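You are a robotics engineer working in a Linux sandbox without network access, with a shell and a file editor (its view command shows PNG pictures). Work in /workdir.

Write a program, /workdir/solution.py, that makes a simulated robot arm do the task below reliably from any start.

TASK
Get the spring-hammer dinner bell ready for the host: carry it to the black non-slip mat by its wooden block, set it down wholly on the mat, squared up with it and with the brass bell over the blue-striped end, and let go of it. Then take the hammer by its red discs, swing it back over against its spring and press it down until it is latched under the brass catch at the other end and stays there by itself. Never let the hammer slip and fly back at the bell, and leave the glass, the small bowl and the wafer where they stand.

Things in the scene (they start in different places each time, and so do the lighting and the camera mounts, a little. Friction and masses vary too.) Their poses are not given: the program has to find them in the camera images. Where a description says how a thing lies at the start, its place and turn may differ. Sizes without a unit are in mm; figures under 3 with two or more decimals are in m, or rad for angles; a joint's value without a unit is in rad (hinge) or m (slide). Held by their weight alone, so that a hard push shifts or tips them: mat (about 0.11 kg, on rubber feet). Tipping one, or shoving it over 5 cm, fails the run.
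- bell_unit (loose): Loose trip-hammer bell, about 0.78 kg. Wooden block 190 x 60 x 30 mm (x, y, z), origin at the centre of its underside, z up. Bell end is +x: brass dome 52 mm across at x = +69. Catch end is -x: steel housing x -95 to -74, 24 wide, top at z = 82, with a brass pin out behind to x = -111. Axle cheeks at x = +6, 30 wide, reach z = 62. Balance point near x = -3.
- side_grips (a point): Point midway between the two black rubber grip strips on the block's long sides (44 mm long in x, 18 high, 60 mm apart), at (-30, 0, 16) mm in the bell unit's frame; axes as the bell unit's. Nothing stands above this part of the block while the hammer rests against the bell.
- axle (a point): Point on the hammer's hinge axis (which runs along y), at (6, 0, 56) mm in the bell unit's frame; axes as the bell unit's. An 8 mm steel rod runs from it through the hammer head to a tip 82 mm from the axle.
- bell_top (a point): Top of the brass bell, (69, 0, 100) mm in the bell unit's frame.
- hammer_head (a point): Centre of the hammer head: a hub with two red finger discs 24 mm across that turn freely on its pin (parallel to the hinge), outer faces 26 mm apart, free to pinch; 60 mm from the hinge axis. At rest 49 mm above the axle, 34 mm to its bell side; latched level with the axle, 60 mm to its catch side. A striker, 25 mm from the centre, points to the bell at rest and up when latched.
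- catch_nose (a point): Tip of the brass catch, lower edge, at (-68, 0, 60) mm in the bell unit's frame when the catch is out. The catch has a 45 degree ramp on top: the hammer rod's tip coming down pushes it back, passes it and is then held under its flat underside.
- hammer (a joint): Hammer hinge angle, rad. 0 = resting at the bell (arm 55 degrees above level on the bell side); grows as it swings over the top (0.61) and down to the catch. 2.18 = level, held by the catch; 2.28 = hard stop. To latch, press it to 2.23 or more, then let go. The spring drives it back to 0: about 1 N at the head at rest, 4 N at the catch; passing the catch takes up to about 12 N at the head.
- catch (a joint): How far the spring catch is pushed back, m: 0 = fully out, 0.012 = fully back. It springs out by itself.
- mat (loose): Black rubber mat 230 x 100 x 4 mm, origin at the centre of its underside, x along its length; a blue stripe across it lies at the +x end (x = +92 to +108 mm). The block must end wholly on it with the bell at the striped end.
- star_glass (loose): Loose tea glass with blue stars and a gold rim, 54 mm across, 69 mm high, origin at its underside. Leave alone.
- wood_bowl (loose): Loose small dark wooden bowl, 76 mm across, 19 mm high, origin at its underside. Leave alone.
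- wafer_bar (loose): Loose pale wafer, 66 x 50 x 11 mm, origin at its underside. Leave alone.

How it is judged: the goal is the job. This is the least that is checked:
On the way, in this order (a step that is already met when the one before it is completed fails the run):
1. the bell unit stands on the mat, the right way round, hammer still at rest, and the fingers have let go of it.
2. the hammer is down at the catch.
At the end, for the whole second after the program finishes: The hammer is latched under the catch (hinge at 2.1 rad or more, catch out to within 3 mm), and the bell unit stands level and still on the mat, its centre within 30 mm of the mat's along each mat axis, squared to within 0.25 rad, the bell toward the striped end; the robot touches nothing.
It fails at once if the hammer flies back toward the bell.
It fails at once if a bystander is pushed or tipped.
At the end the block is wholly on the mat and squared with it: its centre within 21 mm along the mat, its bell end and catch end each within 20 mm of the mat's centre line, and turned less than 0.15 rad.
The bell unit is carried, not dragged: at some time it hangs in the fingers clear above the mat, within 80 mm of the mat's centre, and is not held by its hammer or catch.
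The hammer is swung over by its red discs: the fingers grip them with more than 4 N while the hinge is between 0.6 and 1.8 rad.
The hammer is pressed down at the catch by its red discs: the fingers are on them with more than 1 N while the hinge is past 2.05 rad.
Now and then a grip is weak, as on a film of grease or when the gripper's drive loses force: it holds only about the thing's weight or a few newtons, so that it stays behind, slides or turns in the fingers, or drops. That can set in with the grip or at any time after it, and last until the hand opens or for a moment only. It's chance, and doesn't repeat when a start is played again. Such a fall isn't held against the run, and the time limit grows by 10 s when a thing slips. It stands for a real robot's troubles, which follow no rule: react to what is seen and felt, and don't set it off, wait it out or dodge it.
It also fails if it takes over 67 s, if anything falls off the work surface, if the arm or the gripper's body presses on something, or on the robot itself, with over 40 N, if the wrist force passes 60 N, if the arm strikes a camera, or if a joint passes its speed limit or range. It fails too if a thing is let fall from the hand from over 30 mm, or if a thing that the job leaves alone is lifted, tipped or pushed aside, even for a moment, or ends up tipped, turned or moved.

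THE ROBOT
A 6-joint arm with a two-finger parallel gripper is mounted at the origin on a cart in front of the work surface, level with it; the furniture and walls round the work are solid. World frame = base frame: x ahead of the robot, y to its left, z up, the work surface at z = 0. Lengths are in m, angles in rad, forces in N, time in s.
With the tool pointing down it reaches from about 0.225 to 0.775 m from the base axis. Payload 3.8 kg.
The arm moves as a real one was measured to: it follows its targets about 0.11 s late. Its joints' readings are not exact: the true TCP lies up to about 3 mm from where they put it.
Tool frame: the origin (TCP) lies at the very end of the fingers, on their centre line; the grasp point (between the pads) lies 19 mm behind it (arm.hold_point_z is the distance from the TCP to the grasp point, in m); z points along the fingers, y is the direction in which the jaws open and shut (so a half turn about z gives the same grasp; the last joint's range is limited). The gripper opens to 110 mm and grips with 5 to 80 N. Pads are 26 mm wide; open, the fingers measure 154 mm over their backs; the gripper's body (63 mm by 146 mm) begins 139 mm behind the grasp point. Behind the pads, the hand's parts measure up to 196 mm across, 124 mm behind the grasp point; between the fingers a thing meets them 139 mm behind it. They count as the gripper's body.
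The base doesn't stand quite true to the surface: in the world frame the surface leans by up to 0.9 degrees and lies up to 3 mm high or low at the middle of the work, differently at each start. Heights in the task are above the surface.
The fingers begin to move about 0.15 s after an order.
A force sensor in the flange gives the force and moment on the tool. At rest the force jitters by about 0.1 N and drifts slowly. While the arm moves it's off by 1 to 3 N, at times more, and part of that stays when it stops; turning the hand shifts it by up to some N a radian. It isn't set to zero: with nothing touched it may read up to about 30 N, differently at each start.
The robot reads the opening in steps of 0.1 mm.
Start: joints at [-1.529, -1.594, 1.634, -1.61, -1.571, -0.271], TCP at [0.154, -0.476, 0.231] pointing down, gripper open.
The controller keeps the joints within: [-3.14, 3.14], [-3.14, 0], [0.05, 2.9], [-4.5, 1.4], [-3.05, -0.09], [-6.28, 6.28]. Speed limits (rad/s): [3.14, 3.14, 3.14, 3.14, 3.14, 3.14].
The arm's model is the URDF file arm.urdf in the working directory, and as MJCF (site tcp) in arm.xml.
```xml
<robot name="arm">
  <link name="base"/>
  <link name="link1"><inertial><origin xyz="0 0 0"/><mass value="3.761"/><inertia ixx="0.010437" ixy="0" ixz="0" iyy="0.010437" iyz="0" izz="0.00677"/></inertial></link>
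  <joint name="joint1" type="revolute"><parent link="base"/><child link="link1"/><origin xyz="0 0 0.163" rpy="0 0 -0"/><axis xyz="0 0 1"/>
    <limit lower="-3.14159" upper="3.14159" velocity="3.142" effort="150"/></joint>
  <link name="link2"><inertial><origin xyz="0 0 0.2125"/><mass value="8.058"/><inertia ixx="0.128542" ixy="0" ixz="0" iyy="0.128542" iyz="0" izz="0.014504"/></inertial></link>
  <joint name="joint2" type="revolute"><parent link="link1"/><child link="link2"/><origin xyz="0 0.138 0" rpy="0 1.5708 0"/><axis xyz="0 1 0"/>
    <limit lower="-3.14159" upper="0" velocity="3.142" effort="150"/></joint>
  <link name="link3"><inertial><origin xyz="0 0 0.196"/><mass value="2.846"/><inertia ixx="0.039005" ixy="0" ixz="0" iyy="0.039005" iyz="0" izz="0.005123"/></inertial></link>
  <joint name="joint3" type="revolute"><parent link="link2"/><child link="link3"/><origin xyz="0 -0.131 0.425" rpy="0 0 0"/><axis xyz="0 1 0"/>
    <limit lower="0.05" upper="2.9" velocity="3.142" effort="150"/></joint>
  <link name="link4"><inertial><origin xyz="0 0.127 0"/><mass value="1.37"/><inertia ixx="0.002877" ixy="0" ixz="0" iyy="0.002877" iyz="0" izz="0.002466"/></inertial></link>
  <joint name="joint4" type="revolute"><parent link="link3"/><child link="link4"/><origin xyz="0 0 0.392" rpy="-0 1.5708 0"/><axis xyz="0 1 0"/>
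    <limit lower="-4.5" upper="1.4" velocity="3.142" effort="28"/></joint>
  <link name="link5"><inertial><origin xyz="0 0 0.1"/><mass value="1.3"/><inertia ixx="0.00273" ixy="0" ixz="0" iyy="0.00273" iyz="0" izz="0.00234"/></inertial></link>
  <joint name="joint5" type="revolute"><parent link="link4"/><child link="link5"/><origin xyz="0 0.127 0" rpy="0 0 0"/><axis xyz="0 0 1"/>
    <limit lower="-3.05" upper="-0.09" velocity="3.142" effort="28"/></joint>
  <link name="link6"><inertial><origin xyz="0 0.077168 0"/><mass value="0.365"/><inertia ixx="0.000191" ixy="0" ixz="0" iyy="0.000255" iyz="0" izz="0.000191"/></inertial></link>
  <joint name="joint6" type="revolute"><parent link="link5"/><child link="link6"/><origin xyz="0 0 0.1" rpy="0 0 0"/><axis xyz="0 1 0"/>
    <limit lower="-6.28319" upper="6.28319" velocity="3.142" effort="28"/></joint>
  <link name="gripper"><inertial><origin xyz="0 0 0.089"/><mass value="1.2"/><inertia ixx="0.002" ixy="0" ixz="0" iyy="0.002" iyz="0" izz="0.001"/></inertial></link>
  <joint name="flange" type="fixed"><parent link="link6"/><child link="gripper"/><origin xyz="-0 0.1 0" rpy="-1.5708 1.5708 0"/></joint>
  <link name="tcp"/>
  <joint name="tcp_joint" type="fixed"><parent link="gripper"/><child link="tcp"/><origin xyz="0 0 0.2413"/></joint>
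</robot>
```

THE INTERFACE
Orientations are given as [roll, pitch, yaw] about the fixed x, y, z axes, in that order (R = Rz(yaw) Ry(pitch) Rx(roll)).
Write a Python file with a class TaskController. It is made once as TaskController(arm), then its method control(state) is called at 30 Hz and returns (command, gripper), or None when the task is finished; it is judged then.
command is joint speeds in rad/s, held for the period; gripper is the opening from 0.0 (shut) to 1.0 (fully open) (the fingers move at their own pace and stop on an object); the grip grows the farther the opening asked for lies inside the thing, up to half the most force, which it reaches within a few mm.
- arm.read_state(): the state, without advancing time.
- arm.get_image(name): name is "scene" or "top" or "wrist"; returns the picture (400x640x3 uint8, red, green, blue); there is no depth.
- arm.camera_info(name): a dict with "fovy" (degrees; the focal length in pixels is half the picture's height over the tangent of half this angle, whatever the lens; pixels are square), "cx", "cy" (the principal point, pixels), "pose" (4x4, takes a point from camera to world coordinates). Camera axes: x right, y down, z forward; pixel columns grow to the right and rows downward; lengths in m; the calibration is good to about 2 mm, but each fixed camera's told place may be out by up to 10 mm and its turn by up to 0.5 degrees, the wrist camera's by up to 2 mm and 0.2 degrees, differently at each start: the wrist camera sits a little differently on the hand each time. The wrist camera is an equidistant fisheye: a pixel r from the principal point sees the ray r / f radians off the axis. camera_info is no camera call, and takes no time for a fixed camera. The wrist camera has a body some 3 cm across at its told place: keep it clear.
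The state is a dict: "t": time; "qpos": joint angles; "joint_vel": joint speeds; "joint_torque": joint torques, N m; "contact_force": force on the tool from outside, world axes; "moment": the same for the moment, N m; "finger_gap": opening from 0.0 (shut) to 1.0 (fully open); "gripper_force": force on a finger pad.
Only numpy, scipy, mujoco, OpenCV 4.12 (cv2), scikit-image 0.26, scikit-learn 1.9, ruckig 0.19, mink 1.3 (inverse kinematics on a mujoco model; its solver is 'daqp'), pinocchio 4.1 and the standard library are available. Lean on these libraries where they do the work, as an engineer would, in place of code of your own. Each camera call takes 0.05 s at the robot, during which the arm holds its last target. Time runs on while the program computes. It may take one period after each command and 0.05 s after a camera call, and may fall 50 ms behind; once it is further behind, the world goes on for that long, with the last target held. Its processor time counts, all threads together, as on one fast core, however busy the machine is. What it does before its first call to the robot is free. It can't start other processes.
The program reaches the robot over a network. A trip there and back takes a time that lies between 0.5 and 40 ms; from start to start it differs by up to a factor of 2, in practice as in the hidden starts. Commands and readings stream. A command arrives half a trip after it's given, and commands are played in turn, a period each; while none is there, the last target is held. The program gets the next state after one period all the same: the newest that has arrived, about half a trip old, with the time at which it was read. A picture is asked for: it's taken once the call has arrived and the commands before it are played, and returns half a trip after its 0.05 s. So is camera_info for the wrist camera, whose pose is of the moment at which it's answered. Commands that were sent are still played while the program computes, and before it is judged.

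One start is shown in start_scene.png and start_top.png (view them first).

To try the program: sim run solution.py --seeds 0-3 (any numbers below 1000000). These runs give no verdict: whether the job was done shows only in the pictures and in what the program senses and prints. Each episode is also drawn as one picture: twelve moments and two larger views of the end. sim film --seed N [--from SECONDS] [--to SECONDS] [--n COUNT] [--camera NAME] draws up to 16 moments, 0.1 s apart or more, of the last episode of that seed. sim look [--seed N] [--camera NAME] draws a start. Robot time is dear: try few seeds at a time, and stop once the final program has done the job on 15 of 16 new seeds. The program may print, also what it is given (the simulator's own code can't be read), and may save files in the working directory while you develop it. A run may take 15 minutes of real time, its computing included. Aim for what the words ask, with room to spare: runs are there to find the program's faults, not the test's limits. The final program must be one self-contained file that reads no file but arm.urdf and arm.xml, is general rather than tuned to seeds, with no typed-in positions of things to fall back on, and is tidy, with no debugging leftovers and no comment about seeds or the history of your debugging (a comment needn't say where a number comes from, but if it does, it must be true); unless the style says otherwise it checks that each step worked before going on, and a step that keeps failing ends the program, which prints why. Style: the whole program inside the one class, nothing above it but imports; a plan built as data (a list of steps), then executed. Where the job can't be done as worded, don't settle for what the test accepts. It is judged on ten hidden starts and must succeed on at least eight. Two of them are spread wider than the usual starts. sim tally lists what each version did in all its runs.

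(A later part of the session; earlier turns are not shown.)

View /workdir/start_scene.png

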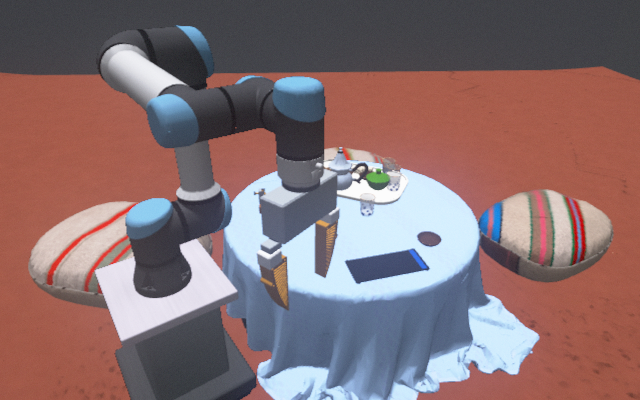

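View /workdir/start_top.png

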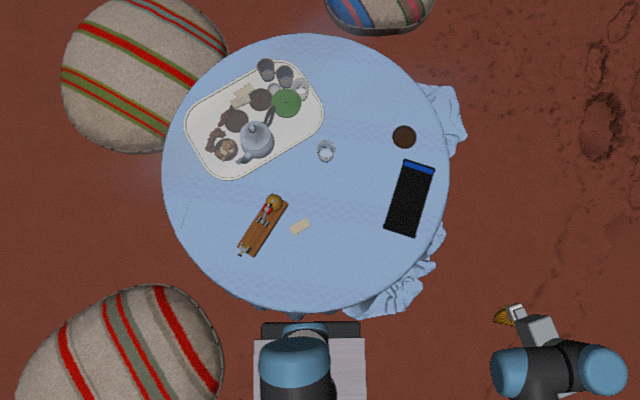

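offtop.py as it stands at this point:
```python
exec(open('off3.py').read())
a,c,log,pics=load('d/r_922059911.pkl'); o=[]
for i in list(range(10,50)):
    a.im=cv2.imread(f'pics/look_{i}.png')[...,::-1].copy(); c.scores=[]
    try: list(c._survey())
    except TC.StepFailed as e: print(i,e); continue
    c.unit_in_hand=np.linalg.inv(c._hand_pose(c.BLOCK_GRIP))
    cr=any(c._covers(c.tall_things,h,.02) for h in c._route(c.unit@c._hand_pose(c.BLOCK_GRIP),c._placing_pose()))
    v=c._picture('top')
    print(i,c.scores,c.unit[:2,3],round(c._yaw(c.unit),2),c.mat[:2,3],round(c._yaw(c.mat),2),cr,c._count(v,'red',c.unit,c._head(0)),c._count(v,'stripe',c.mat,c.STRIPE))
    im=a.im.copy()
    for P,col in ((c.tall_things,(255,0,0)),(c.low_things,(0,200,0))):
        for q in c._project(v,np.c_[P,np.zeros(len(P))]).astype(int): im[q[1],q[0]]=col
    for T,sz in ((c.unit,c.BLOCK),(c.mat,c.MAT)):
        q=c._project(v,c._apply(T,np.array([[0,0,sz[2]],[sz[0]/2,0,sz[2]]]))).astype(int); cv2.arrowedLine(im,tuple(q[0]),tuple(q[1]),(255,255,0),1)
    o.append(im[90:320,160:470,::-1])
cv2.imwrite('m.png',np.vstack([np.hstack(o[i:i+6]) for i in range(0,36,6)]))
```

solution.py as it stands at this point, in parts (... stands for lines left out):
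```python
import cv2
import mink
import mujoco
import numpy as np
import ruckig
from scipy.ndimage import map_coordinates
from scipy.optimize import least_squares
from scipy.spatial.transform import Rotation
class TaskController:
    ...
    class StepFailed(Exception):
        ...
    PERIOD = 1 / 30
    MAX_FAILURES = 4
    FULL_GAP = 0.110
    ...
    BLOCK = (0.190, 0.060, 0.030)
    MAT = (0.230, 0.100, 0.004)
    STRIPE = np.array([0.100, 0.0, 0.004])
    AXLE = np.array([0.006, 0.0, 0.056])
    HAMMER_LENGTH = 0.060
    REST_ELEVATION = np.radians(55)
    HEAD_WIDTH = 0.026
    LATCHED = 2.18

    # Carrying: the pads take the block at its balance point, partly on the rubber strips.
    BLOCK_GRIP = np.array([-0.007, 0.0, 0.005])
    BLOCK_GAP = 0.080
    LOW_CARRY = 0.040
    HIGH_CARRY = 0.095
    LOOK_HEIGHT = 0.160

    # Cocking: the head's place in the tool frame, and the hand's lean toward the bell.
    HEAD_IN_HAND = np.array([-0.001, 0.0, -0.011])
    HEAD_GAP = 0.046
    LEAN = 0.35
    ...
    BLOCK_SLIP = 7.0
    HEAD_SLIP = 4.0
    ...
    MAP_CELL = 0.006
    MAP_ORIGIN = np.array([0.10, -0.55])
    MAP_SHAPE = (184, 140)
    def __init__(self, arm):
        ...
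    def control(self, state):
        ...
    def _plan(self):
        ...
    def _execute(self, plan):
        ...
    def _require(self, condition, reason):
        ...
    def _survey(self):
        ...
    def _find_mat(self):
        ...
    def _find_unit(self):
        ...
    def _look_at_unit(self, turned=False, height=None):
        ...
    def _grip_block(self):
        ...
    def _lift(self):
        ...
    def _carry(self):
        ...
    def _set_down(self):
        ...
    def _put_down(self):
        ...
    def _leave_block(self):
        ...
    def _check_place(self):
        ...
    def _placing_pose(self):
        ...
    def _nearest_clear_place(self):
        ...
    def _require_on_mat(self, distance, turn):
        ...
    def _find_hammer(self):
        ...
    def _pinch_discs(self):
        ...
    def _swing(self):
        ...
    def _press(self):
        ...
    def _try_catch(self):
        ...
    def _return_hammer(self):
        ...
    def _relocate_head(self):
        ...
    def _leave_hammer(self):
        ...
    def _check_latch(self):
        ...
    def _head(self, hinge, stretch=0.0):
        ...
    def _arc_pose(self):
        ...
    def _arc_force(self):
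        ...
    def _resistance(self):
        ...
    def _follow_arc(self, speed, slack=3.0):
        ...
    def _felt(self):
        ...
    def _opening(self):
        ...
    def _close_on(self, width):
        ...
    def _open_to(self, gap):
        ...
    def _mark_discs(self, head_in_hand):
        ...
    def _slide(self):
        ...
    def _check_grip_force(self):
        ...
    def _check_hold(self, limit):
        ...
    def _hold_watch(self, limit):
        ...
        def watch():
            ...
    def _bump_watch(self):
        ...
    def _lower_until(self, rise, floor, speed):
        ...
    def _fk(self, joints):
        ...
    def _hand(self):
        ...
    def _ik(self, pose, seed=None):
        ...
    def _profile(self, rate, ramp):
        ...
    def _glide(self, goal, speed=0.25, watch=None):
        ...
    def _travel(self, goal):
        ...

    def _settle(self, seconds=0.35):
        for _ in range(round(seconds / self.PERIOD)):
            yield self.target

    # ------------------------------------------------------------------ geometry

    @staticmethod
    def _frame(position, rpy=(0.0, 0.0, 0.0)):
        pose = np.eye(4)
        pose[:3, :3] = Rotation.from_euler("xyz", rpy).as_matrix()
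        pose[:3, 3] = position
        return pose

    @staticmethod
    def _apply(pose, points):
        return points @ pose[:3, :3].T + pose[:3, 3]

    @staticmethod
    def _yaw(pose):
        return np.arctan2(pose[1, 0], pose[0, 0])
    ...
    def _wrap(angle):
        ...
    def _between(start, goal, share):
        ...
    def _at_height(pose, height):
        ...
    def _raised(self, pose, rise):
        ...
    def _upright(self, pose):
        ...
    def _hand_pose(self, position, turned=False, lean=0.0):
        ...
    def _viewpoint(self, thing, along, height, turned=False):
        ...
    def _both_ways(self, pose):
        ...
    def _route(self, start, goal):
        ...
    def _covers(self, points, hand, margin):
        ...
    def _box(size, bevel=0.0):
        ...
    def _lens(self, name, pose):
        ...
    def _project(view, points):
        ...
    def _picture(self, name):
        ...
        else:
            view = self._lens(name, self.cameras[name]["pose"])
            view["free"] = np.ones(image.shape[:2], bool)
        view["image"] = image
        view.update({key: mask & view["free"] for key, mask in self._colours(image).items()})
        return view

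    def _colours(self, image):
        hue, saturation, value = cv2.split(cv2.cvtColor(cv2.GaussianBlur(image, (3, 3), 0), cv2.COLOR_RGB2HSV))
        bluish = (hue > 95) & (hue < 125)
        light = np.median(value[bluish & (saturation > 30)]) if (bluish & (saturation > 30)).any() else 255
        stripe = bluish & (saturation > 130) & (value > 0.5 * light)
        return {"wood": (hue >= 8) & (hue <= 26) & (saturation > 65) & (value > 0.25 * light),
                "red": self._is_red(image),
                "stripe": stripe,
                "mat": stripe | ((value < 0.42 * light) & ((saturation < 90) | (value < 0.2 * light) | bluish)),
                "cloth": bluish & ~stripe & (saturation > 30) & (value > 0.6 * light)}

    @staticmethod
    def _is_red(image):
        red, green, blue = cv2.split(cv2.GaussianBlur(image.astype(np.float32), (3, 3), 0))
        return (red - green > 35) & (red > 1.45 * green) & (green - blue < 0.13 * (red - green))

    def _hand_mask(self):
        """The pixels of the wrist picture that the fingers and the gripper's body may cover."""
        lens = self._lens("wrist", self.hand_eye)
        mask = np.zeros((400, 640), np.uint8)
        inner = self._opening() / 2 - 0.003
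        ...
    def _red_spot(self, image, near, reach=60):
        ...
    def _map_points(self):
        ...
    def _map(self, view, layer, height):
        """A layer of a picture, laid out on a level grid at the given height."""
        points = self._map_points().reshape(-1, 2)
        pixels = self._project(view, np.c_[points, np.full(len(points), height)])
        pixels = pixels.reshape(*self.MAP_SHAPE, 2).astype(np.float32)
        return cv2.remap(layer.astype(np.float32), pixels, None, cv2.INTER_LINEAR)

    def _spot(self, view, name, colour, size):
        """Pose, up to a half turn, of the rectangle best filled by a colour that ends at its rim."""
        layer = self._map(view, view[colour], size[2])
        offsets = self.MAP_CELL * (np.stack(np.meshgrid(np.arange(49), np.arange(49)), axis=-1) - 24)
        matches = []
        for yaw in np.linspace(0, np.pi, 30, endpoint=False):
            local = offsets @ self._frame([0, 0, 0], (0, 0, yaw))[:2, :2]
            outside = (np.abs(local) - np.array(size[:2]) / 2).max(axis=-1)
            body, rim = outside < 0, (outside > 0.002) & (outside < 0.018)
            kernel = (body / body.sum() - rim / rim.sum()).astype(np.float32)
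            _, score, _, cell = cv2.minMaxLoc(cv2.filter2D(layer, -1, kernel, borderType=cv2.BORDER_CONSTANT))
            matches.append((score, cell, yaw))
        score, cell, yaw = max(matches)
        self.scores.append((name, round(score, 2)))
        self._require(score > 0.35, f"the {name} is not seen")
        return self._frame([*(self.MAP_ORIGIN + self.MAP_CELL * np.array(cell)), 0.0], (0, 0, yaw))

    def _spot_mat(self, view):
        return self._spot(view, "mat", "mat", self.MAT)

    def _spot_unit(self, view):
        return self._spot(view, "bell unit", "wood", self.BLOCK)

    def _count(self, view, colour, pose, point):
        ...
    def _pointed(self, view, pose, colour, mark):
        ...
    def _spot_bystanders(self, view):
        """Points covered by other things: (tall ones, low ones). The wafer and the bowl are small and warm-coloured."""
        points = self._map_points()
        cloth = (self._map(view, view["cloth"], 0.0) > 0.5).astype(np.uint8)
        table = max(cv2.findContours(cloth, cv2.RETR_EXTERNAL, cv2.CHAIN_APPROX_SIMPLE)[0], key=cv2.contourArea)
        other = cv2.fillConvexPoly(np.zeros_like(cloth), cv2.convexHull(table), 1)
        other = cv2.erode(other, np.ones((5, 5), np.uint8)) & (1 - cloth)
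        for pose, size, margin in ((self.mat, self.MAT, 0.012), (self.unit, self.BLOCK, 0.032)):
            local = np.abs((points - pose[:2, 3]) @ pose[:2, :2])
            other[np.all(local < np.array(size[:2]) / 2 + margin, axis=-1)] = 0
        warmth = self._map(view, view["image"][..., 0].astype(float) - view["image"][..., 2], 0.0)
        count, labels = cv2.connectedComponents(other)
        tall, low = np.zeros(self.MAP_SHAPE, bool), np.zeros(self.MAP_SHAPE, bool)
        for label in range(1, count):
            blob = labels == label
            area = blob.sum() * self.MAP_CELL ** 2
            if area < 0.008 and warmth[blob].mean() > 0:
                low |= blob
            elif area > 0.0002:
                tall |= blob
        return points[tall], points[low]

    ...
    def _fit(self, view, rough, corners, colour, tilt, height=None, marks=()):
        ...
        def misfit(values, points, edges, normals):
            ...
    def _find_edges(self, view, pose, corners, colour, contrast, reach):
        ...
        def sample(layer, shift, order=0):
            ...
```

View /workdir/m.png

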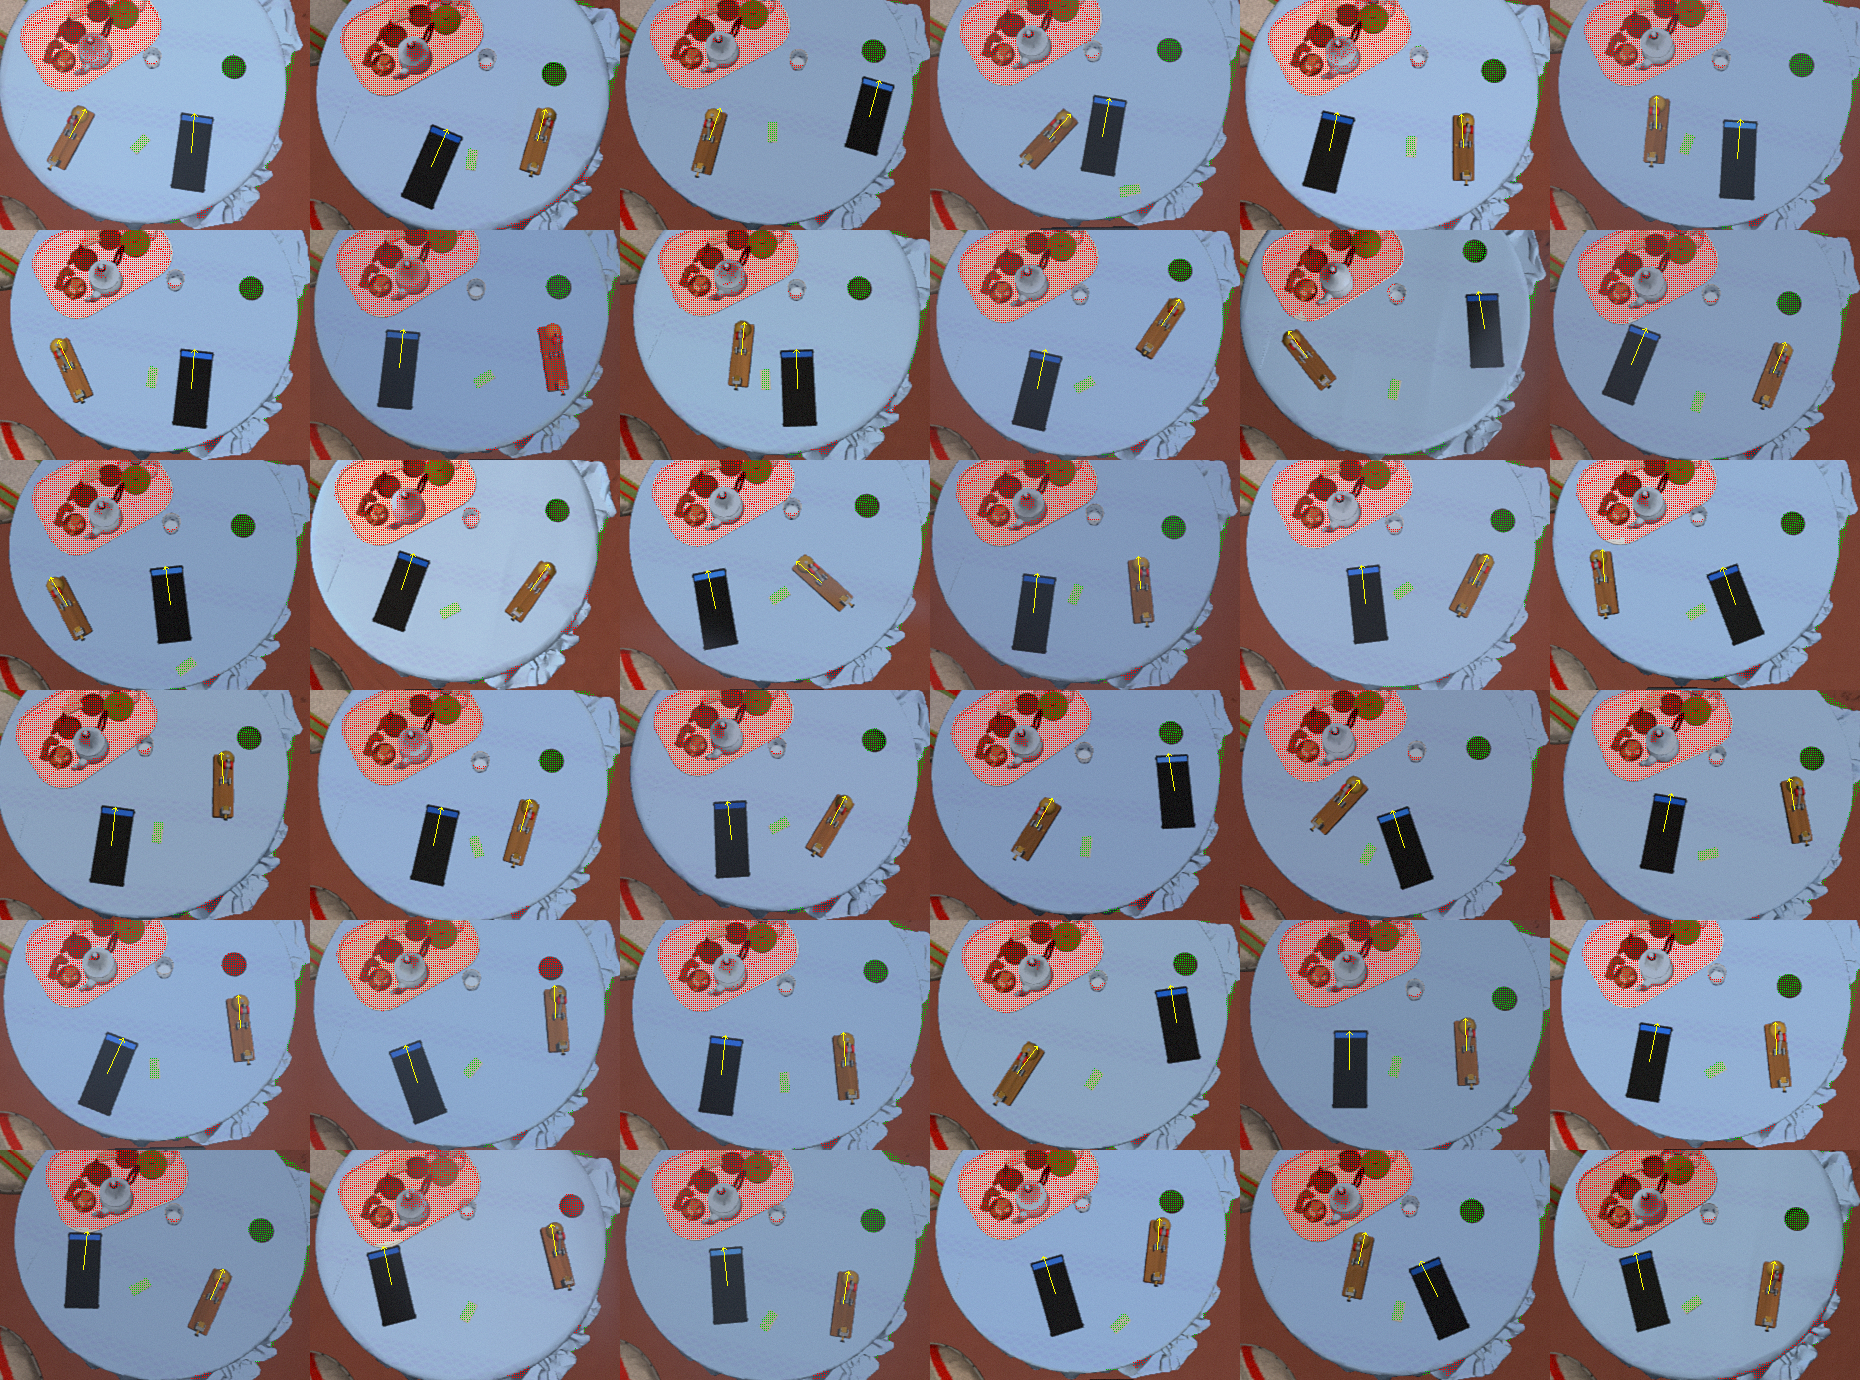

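```bash
cd /workdir; cat > ed4.py <<'E'
exec(open('edlib.py').read())
sect('    def _colours','    @staticmethod\n    def _is_red','''    def _colours(self, image):
        """Colour masks; the blue cloth, which fills much of every picture, tells how bright it is lit."""
        hue, saturation, value = cv2.split(cv2.cvtColor(cv2.GaussianBlur(image, (3, 3), 0), cv2.COLOR_RGB2HSV))
        bluish = (hue > 85) & (hue < 130)
        pale_blue = bluish & (saturation > 12) & (value > 90)
        self._require(pale_blue.any(), "the tablecloth is not seen")
        light, tint = np.median(value[pale_blue]), np.median(saturation[pale_blue])
        stripe = bluish & (saturation > max(110, 1.5 * tint)) & (value > 0.5 * light)
        dark = (value < 0.48 * light) & ((saturation < 90) | (value < 0.2 * light) | bluish)
        return {"wood": (hue >= 8) & (hue <= 26) & (saturation > 65) & (value > 0.25 * light),
                "red": self._is_red(image),
                "stripe": stripe,
                "mat": stripe | dark,
                "cloth": bluish & ~stripe & (saturation > 0.5 * tint) & (value > 0.6 * light)}

''')
rep('''    def _spot(self, view, name, colour, size):
        """Pose, up to a half turn, of the rectangle best filled by a colour that ends at its rim."""
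        layer = self._map(view, view[colour], size[2])
''','''    def _spot(self, view, name, size, thing, ground):
        """Pose, up to a half turn, of the rectangle best filled by one mask and rimmed by another."""
        layer = self._map(view, thing.astype(np.float32) - ground, size[2])
''')
rep('score > 0.35','score > 0.9')
rep('"mat", "mat", self.MAT)','"mat", self.MAT, view["mat"], view["cloth"])')
rep('"bell unit", "wood", self.BLOCK)','"bell unit", self.BLOCK, view["wood"], view["cloth"] | view["mat"])')
rep('''        other = cv2.erode(other, np.ones((5, 5), np.uint8)) & (1 - cloth)
''','''        detail = cv2.absdiff(view["image"], cv2.medianBlur(view["image"], 31)).max(axis=2)
        stands_out = self._map(view, cv2.blur(detail, (3, 3)), 0.0) > 20
        other = cv2.erode(other, np.ones((7, 7), np.uint8)) & ((cloth == 0) | stands_out)
''')
rep("BLOCK_GAP = 0.080","BLOCK_GAP = 0.078")
save()
E
python ed4.py; python offtop.py | cut -c1-140
```

View /workdir/m.png

```text
10 [('mat', 1.79), ('bell unit', 1.55)] [0.454 0.242] -0.52 [ 0.406 -0.112] -0.21 False 45 115
11 [('mat', 1.92), ('bell unit', 1.61)] [ 0.436 -0.214] -0.31 [0.37  0.092] -0.42 True 38 114
12 [('mat', 1.82), ('bell unit', 1.58)] [0.442 0.188] -0.31 [ 0.508 -0.286] -0.31 False 39 111
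13 [('mat', 1.86), ('bell unit', 1.57)] [0.448 0.098] -0.73 [ 0.46  -0.058] -0.21 False 48 124
14 [('mat', 1.84), ('bell unit', 1.72)] [ 0.418 -0.202] 0.0 [0.418 0.188] -0.21 False 50 100
15 [('mat', 1.88), ('bell unit', 1.58)] [0.478 0.134] -0.1 [ 0.388 -0.1  ] -0.1 False 54 129
16 [('mat', 1.82), ('bell unit', 1.64)] [0.454 0.242] 0.42 [ 0.388 -0.112] -0.1 False 32 118
17 [('mat', 1.89), ('bell unit', 1.42)] [ 0.478 -0.262] 0.1 [0.454 0.188] -0.1 False 47 114
18 [('mat', 1.78), ('bell unit', 1.63)] [0.49  0.092] -0.1 [ 0.394 -0.07 ] 0.0 True 24 100
19 [('mat', 1.81), ('bell unit', 1.61)] [ 0.568 -0.232] -0.63 [0.394 0.134] -0.21 False 20 110
20 [('mat', 1.76), ('bell unit', 1.59)] [0.484 0.248] 0.63 [ 0.556 -0.274] 0.0 True 28 100
21 [('mat', 1.76), ('bell unit', 1.6)] [ 0.43  -0.202] -0.42 [0.466 0.212] -0.42 False 44 122
22 [('mat', 1.83), ('bell unit', 1.61)] [0.43  0.248] 0.52 [ 0.43  -0.052] 0.1 False 33 116
23 [('mat', 1.83), ('bell unit', 1.65)] [ 0.466 -0.196] -0.63 [0.478 0.182] -0.31 False 24 104
24 [('mat', 1.83), ('bell unit', 1.52)] [ 0.49  -0.142] 0.84 [0.424 0.17 ] 0.21 False 46 120
25 [('mat', 1.83), ('bell unit', 1.55)] [ 0.472 -0.166] 0.0 [0.412 0.146] -0.1 False 49 112
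26 [('mat', 1.85), ('bell unit', 1.59)] [ 0.484 -0.232] -0.52 [0.436 0.08 ] 0.1 False 40 120
27 [('mat', 1.84), ('bell unit', 1.52)] [0.502 0.29 ] 0.1 [ 0.43  -0.094] 0.31 False 41 112
28 [('mat', 1.84), ('bell unit', 1.65)] [ 0.574 -0.208] 0.0 [0.4   0.122] -0.1 False 40 113
29 [('mat', 1.85), ('bell unit', 1.66)] [ 0.436 -0.166] -0.31 [0.4   0.086] -0.21 False 32 103
30 [('mat', 1.76), ('bell unit', 1.57)] [ 0.454 -0.166] -0.52 [0.424 0.122] 0.0 False 33 104
31 [('mat', 1.79), ('bell unit', 1.59)] [0.454 0.134] -0.52 [ 0.556 -0.274] 0.1 False 42 106
32 [('mat', 1.88), ('bell unit', 1.63)] [0.52  0.158] -0.73 [ 0.394 -0.034] 0.31 False 47 116
33 [('mat', 1.85), ('bell unit', 1.57)] [ 0.496 -0.274] 0.1 [0.442 0.116] -0.21 False 40 105
34 [('mat', 1.84), ('bell unit', 1.51)] [ 0.532 -0.256] 0.0 [0.406 0.134] -0.42 False 46 132
35 [('mat', 1.85), ('bell unit', 1.6)] [ 0.562 -0.274] 0.0 [0.382 0.134] 0.31 False 41 128
36 [('mat', 1.82), ('bell unit', 1.59)] [ 0.424 -0.208] 0.0 [0.406 0.152] -0.1 False 54 122
37 [('mat', 1.84), ('bell unit', 1.59)] [0.406 0.188] -0.63 [ 0.55 -0.28] 0.1 False 46 106
38 [('mat', 1.88), ('bell unit', 1.68)] [ 0.466 -0.214] 0.0 [0.424 0.128] 0.0 False 47 120
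39 [('mat', 1.84), ('bell unit', 1.68)] [ 0.454 -0.214] 0.0 [0.442 0.158] -0.21 False 41 119
40 [('mat', 1.71), ('bell unit', 1.54)] [ 0.412 -0.166] -0.42 [0.508 0.206] -0.1 False 48 112
41 [('mat', 1.75), ('bell unit', 1.44)] [ 0.538 -0.28 ] 0.21 [0.46  0.212] 0.21 False 41 108
42 [('mat', 1.81), ('bell unit', 1.53)] [ 0.4   -0.202] -0.21 [0.466 0.134] 0.1 False 53 122
43 [('mat', 1.83), ('bell unit', 1.56)] [ 0.556 -0.22 ] -0.1 [0.436 0.08 ] 0.31 False 40 112
44 [('mat', 1.82), ('bell unit', 1.59)] [0.514 0.104] -0.21 [ 0.424 -0.13 ] 0.42 False 27 99
45 [('mat', 1.83), ('bell unit', 1.61)] [ 0.43 -0.19] -0.21 [0.448 0.176] 0.21 False 39 96
46 [('mat', 1.86), ('bell unit', 1.62)] [ 0.472 -0.196] -0.52 [0.388 0.116] 0.1 False 32 122
47 [('mat', 1.81), ('bell unit', 1.68)] [ 0.442 -0.232] 0.52 [0.472 0.2  ] -0.31 False 41 115
48 [('mat', 1.81), ('bell unit', 1.55)] [ 0.556 -0.238] -0.21 [0.424 0.134] 0.21 True 39 111
49 [('mat', 1.78), ('bell unit', 1.5)] [ 0.532 -0.292] 0.1 [0.436 0.092] 0.0 True 43 119
```

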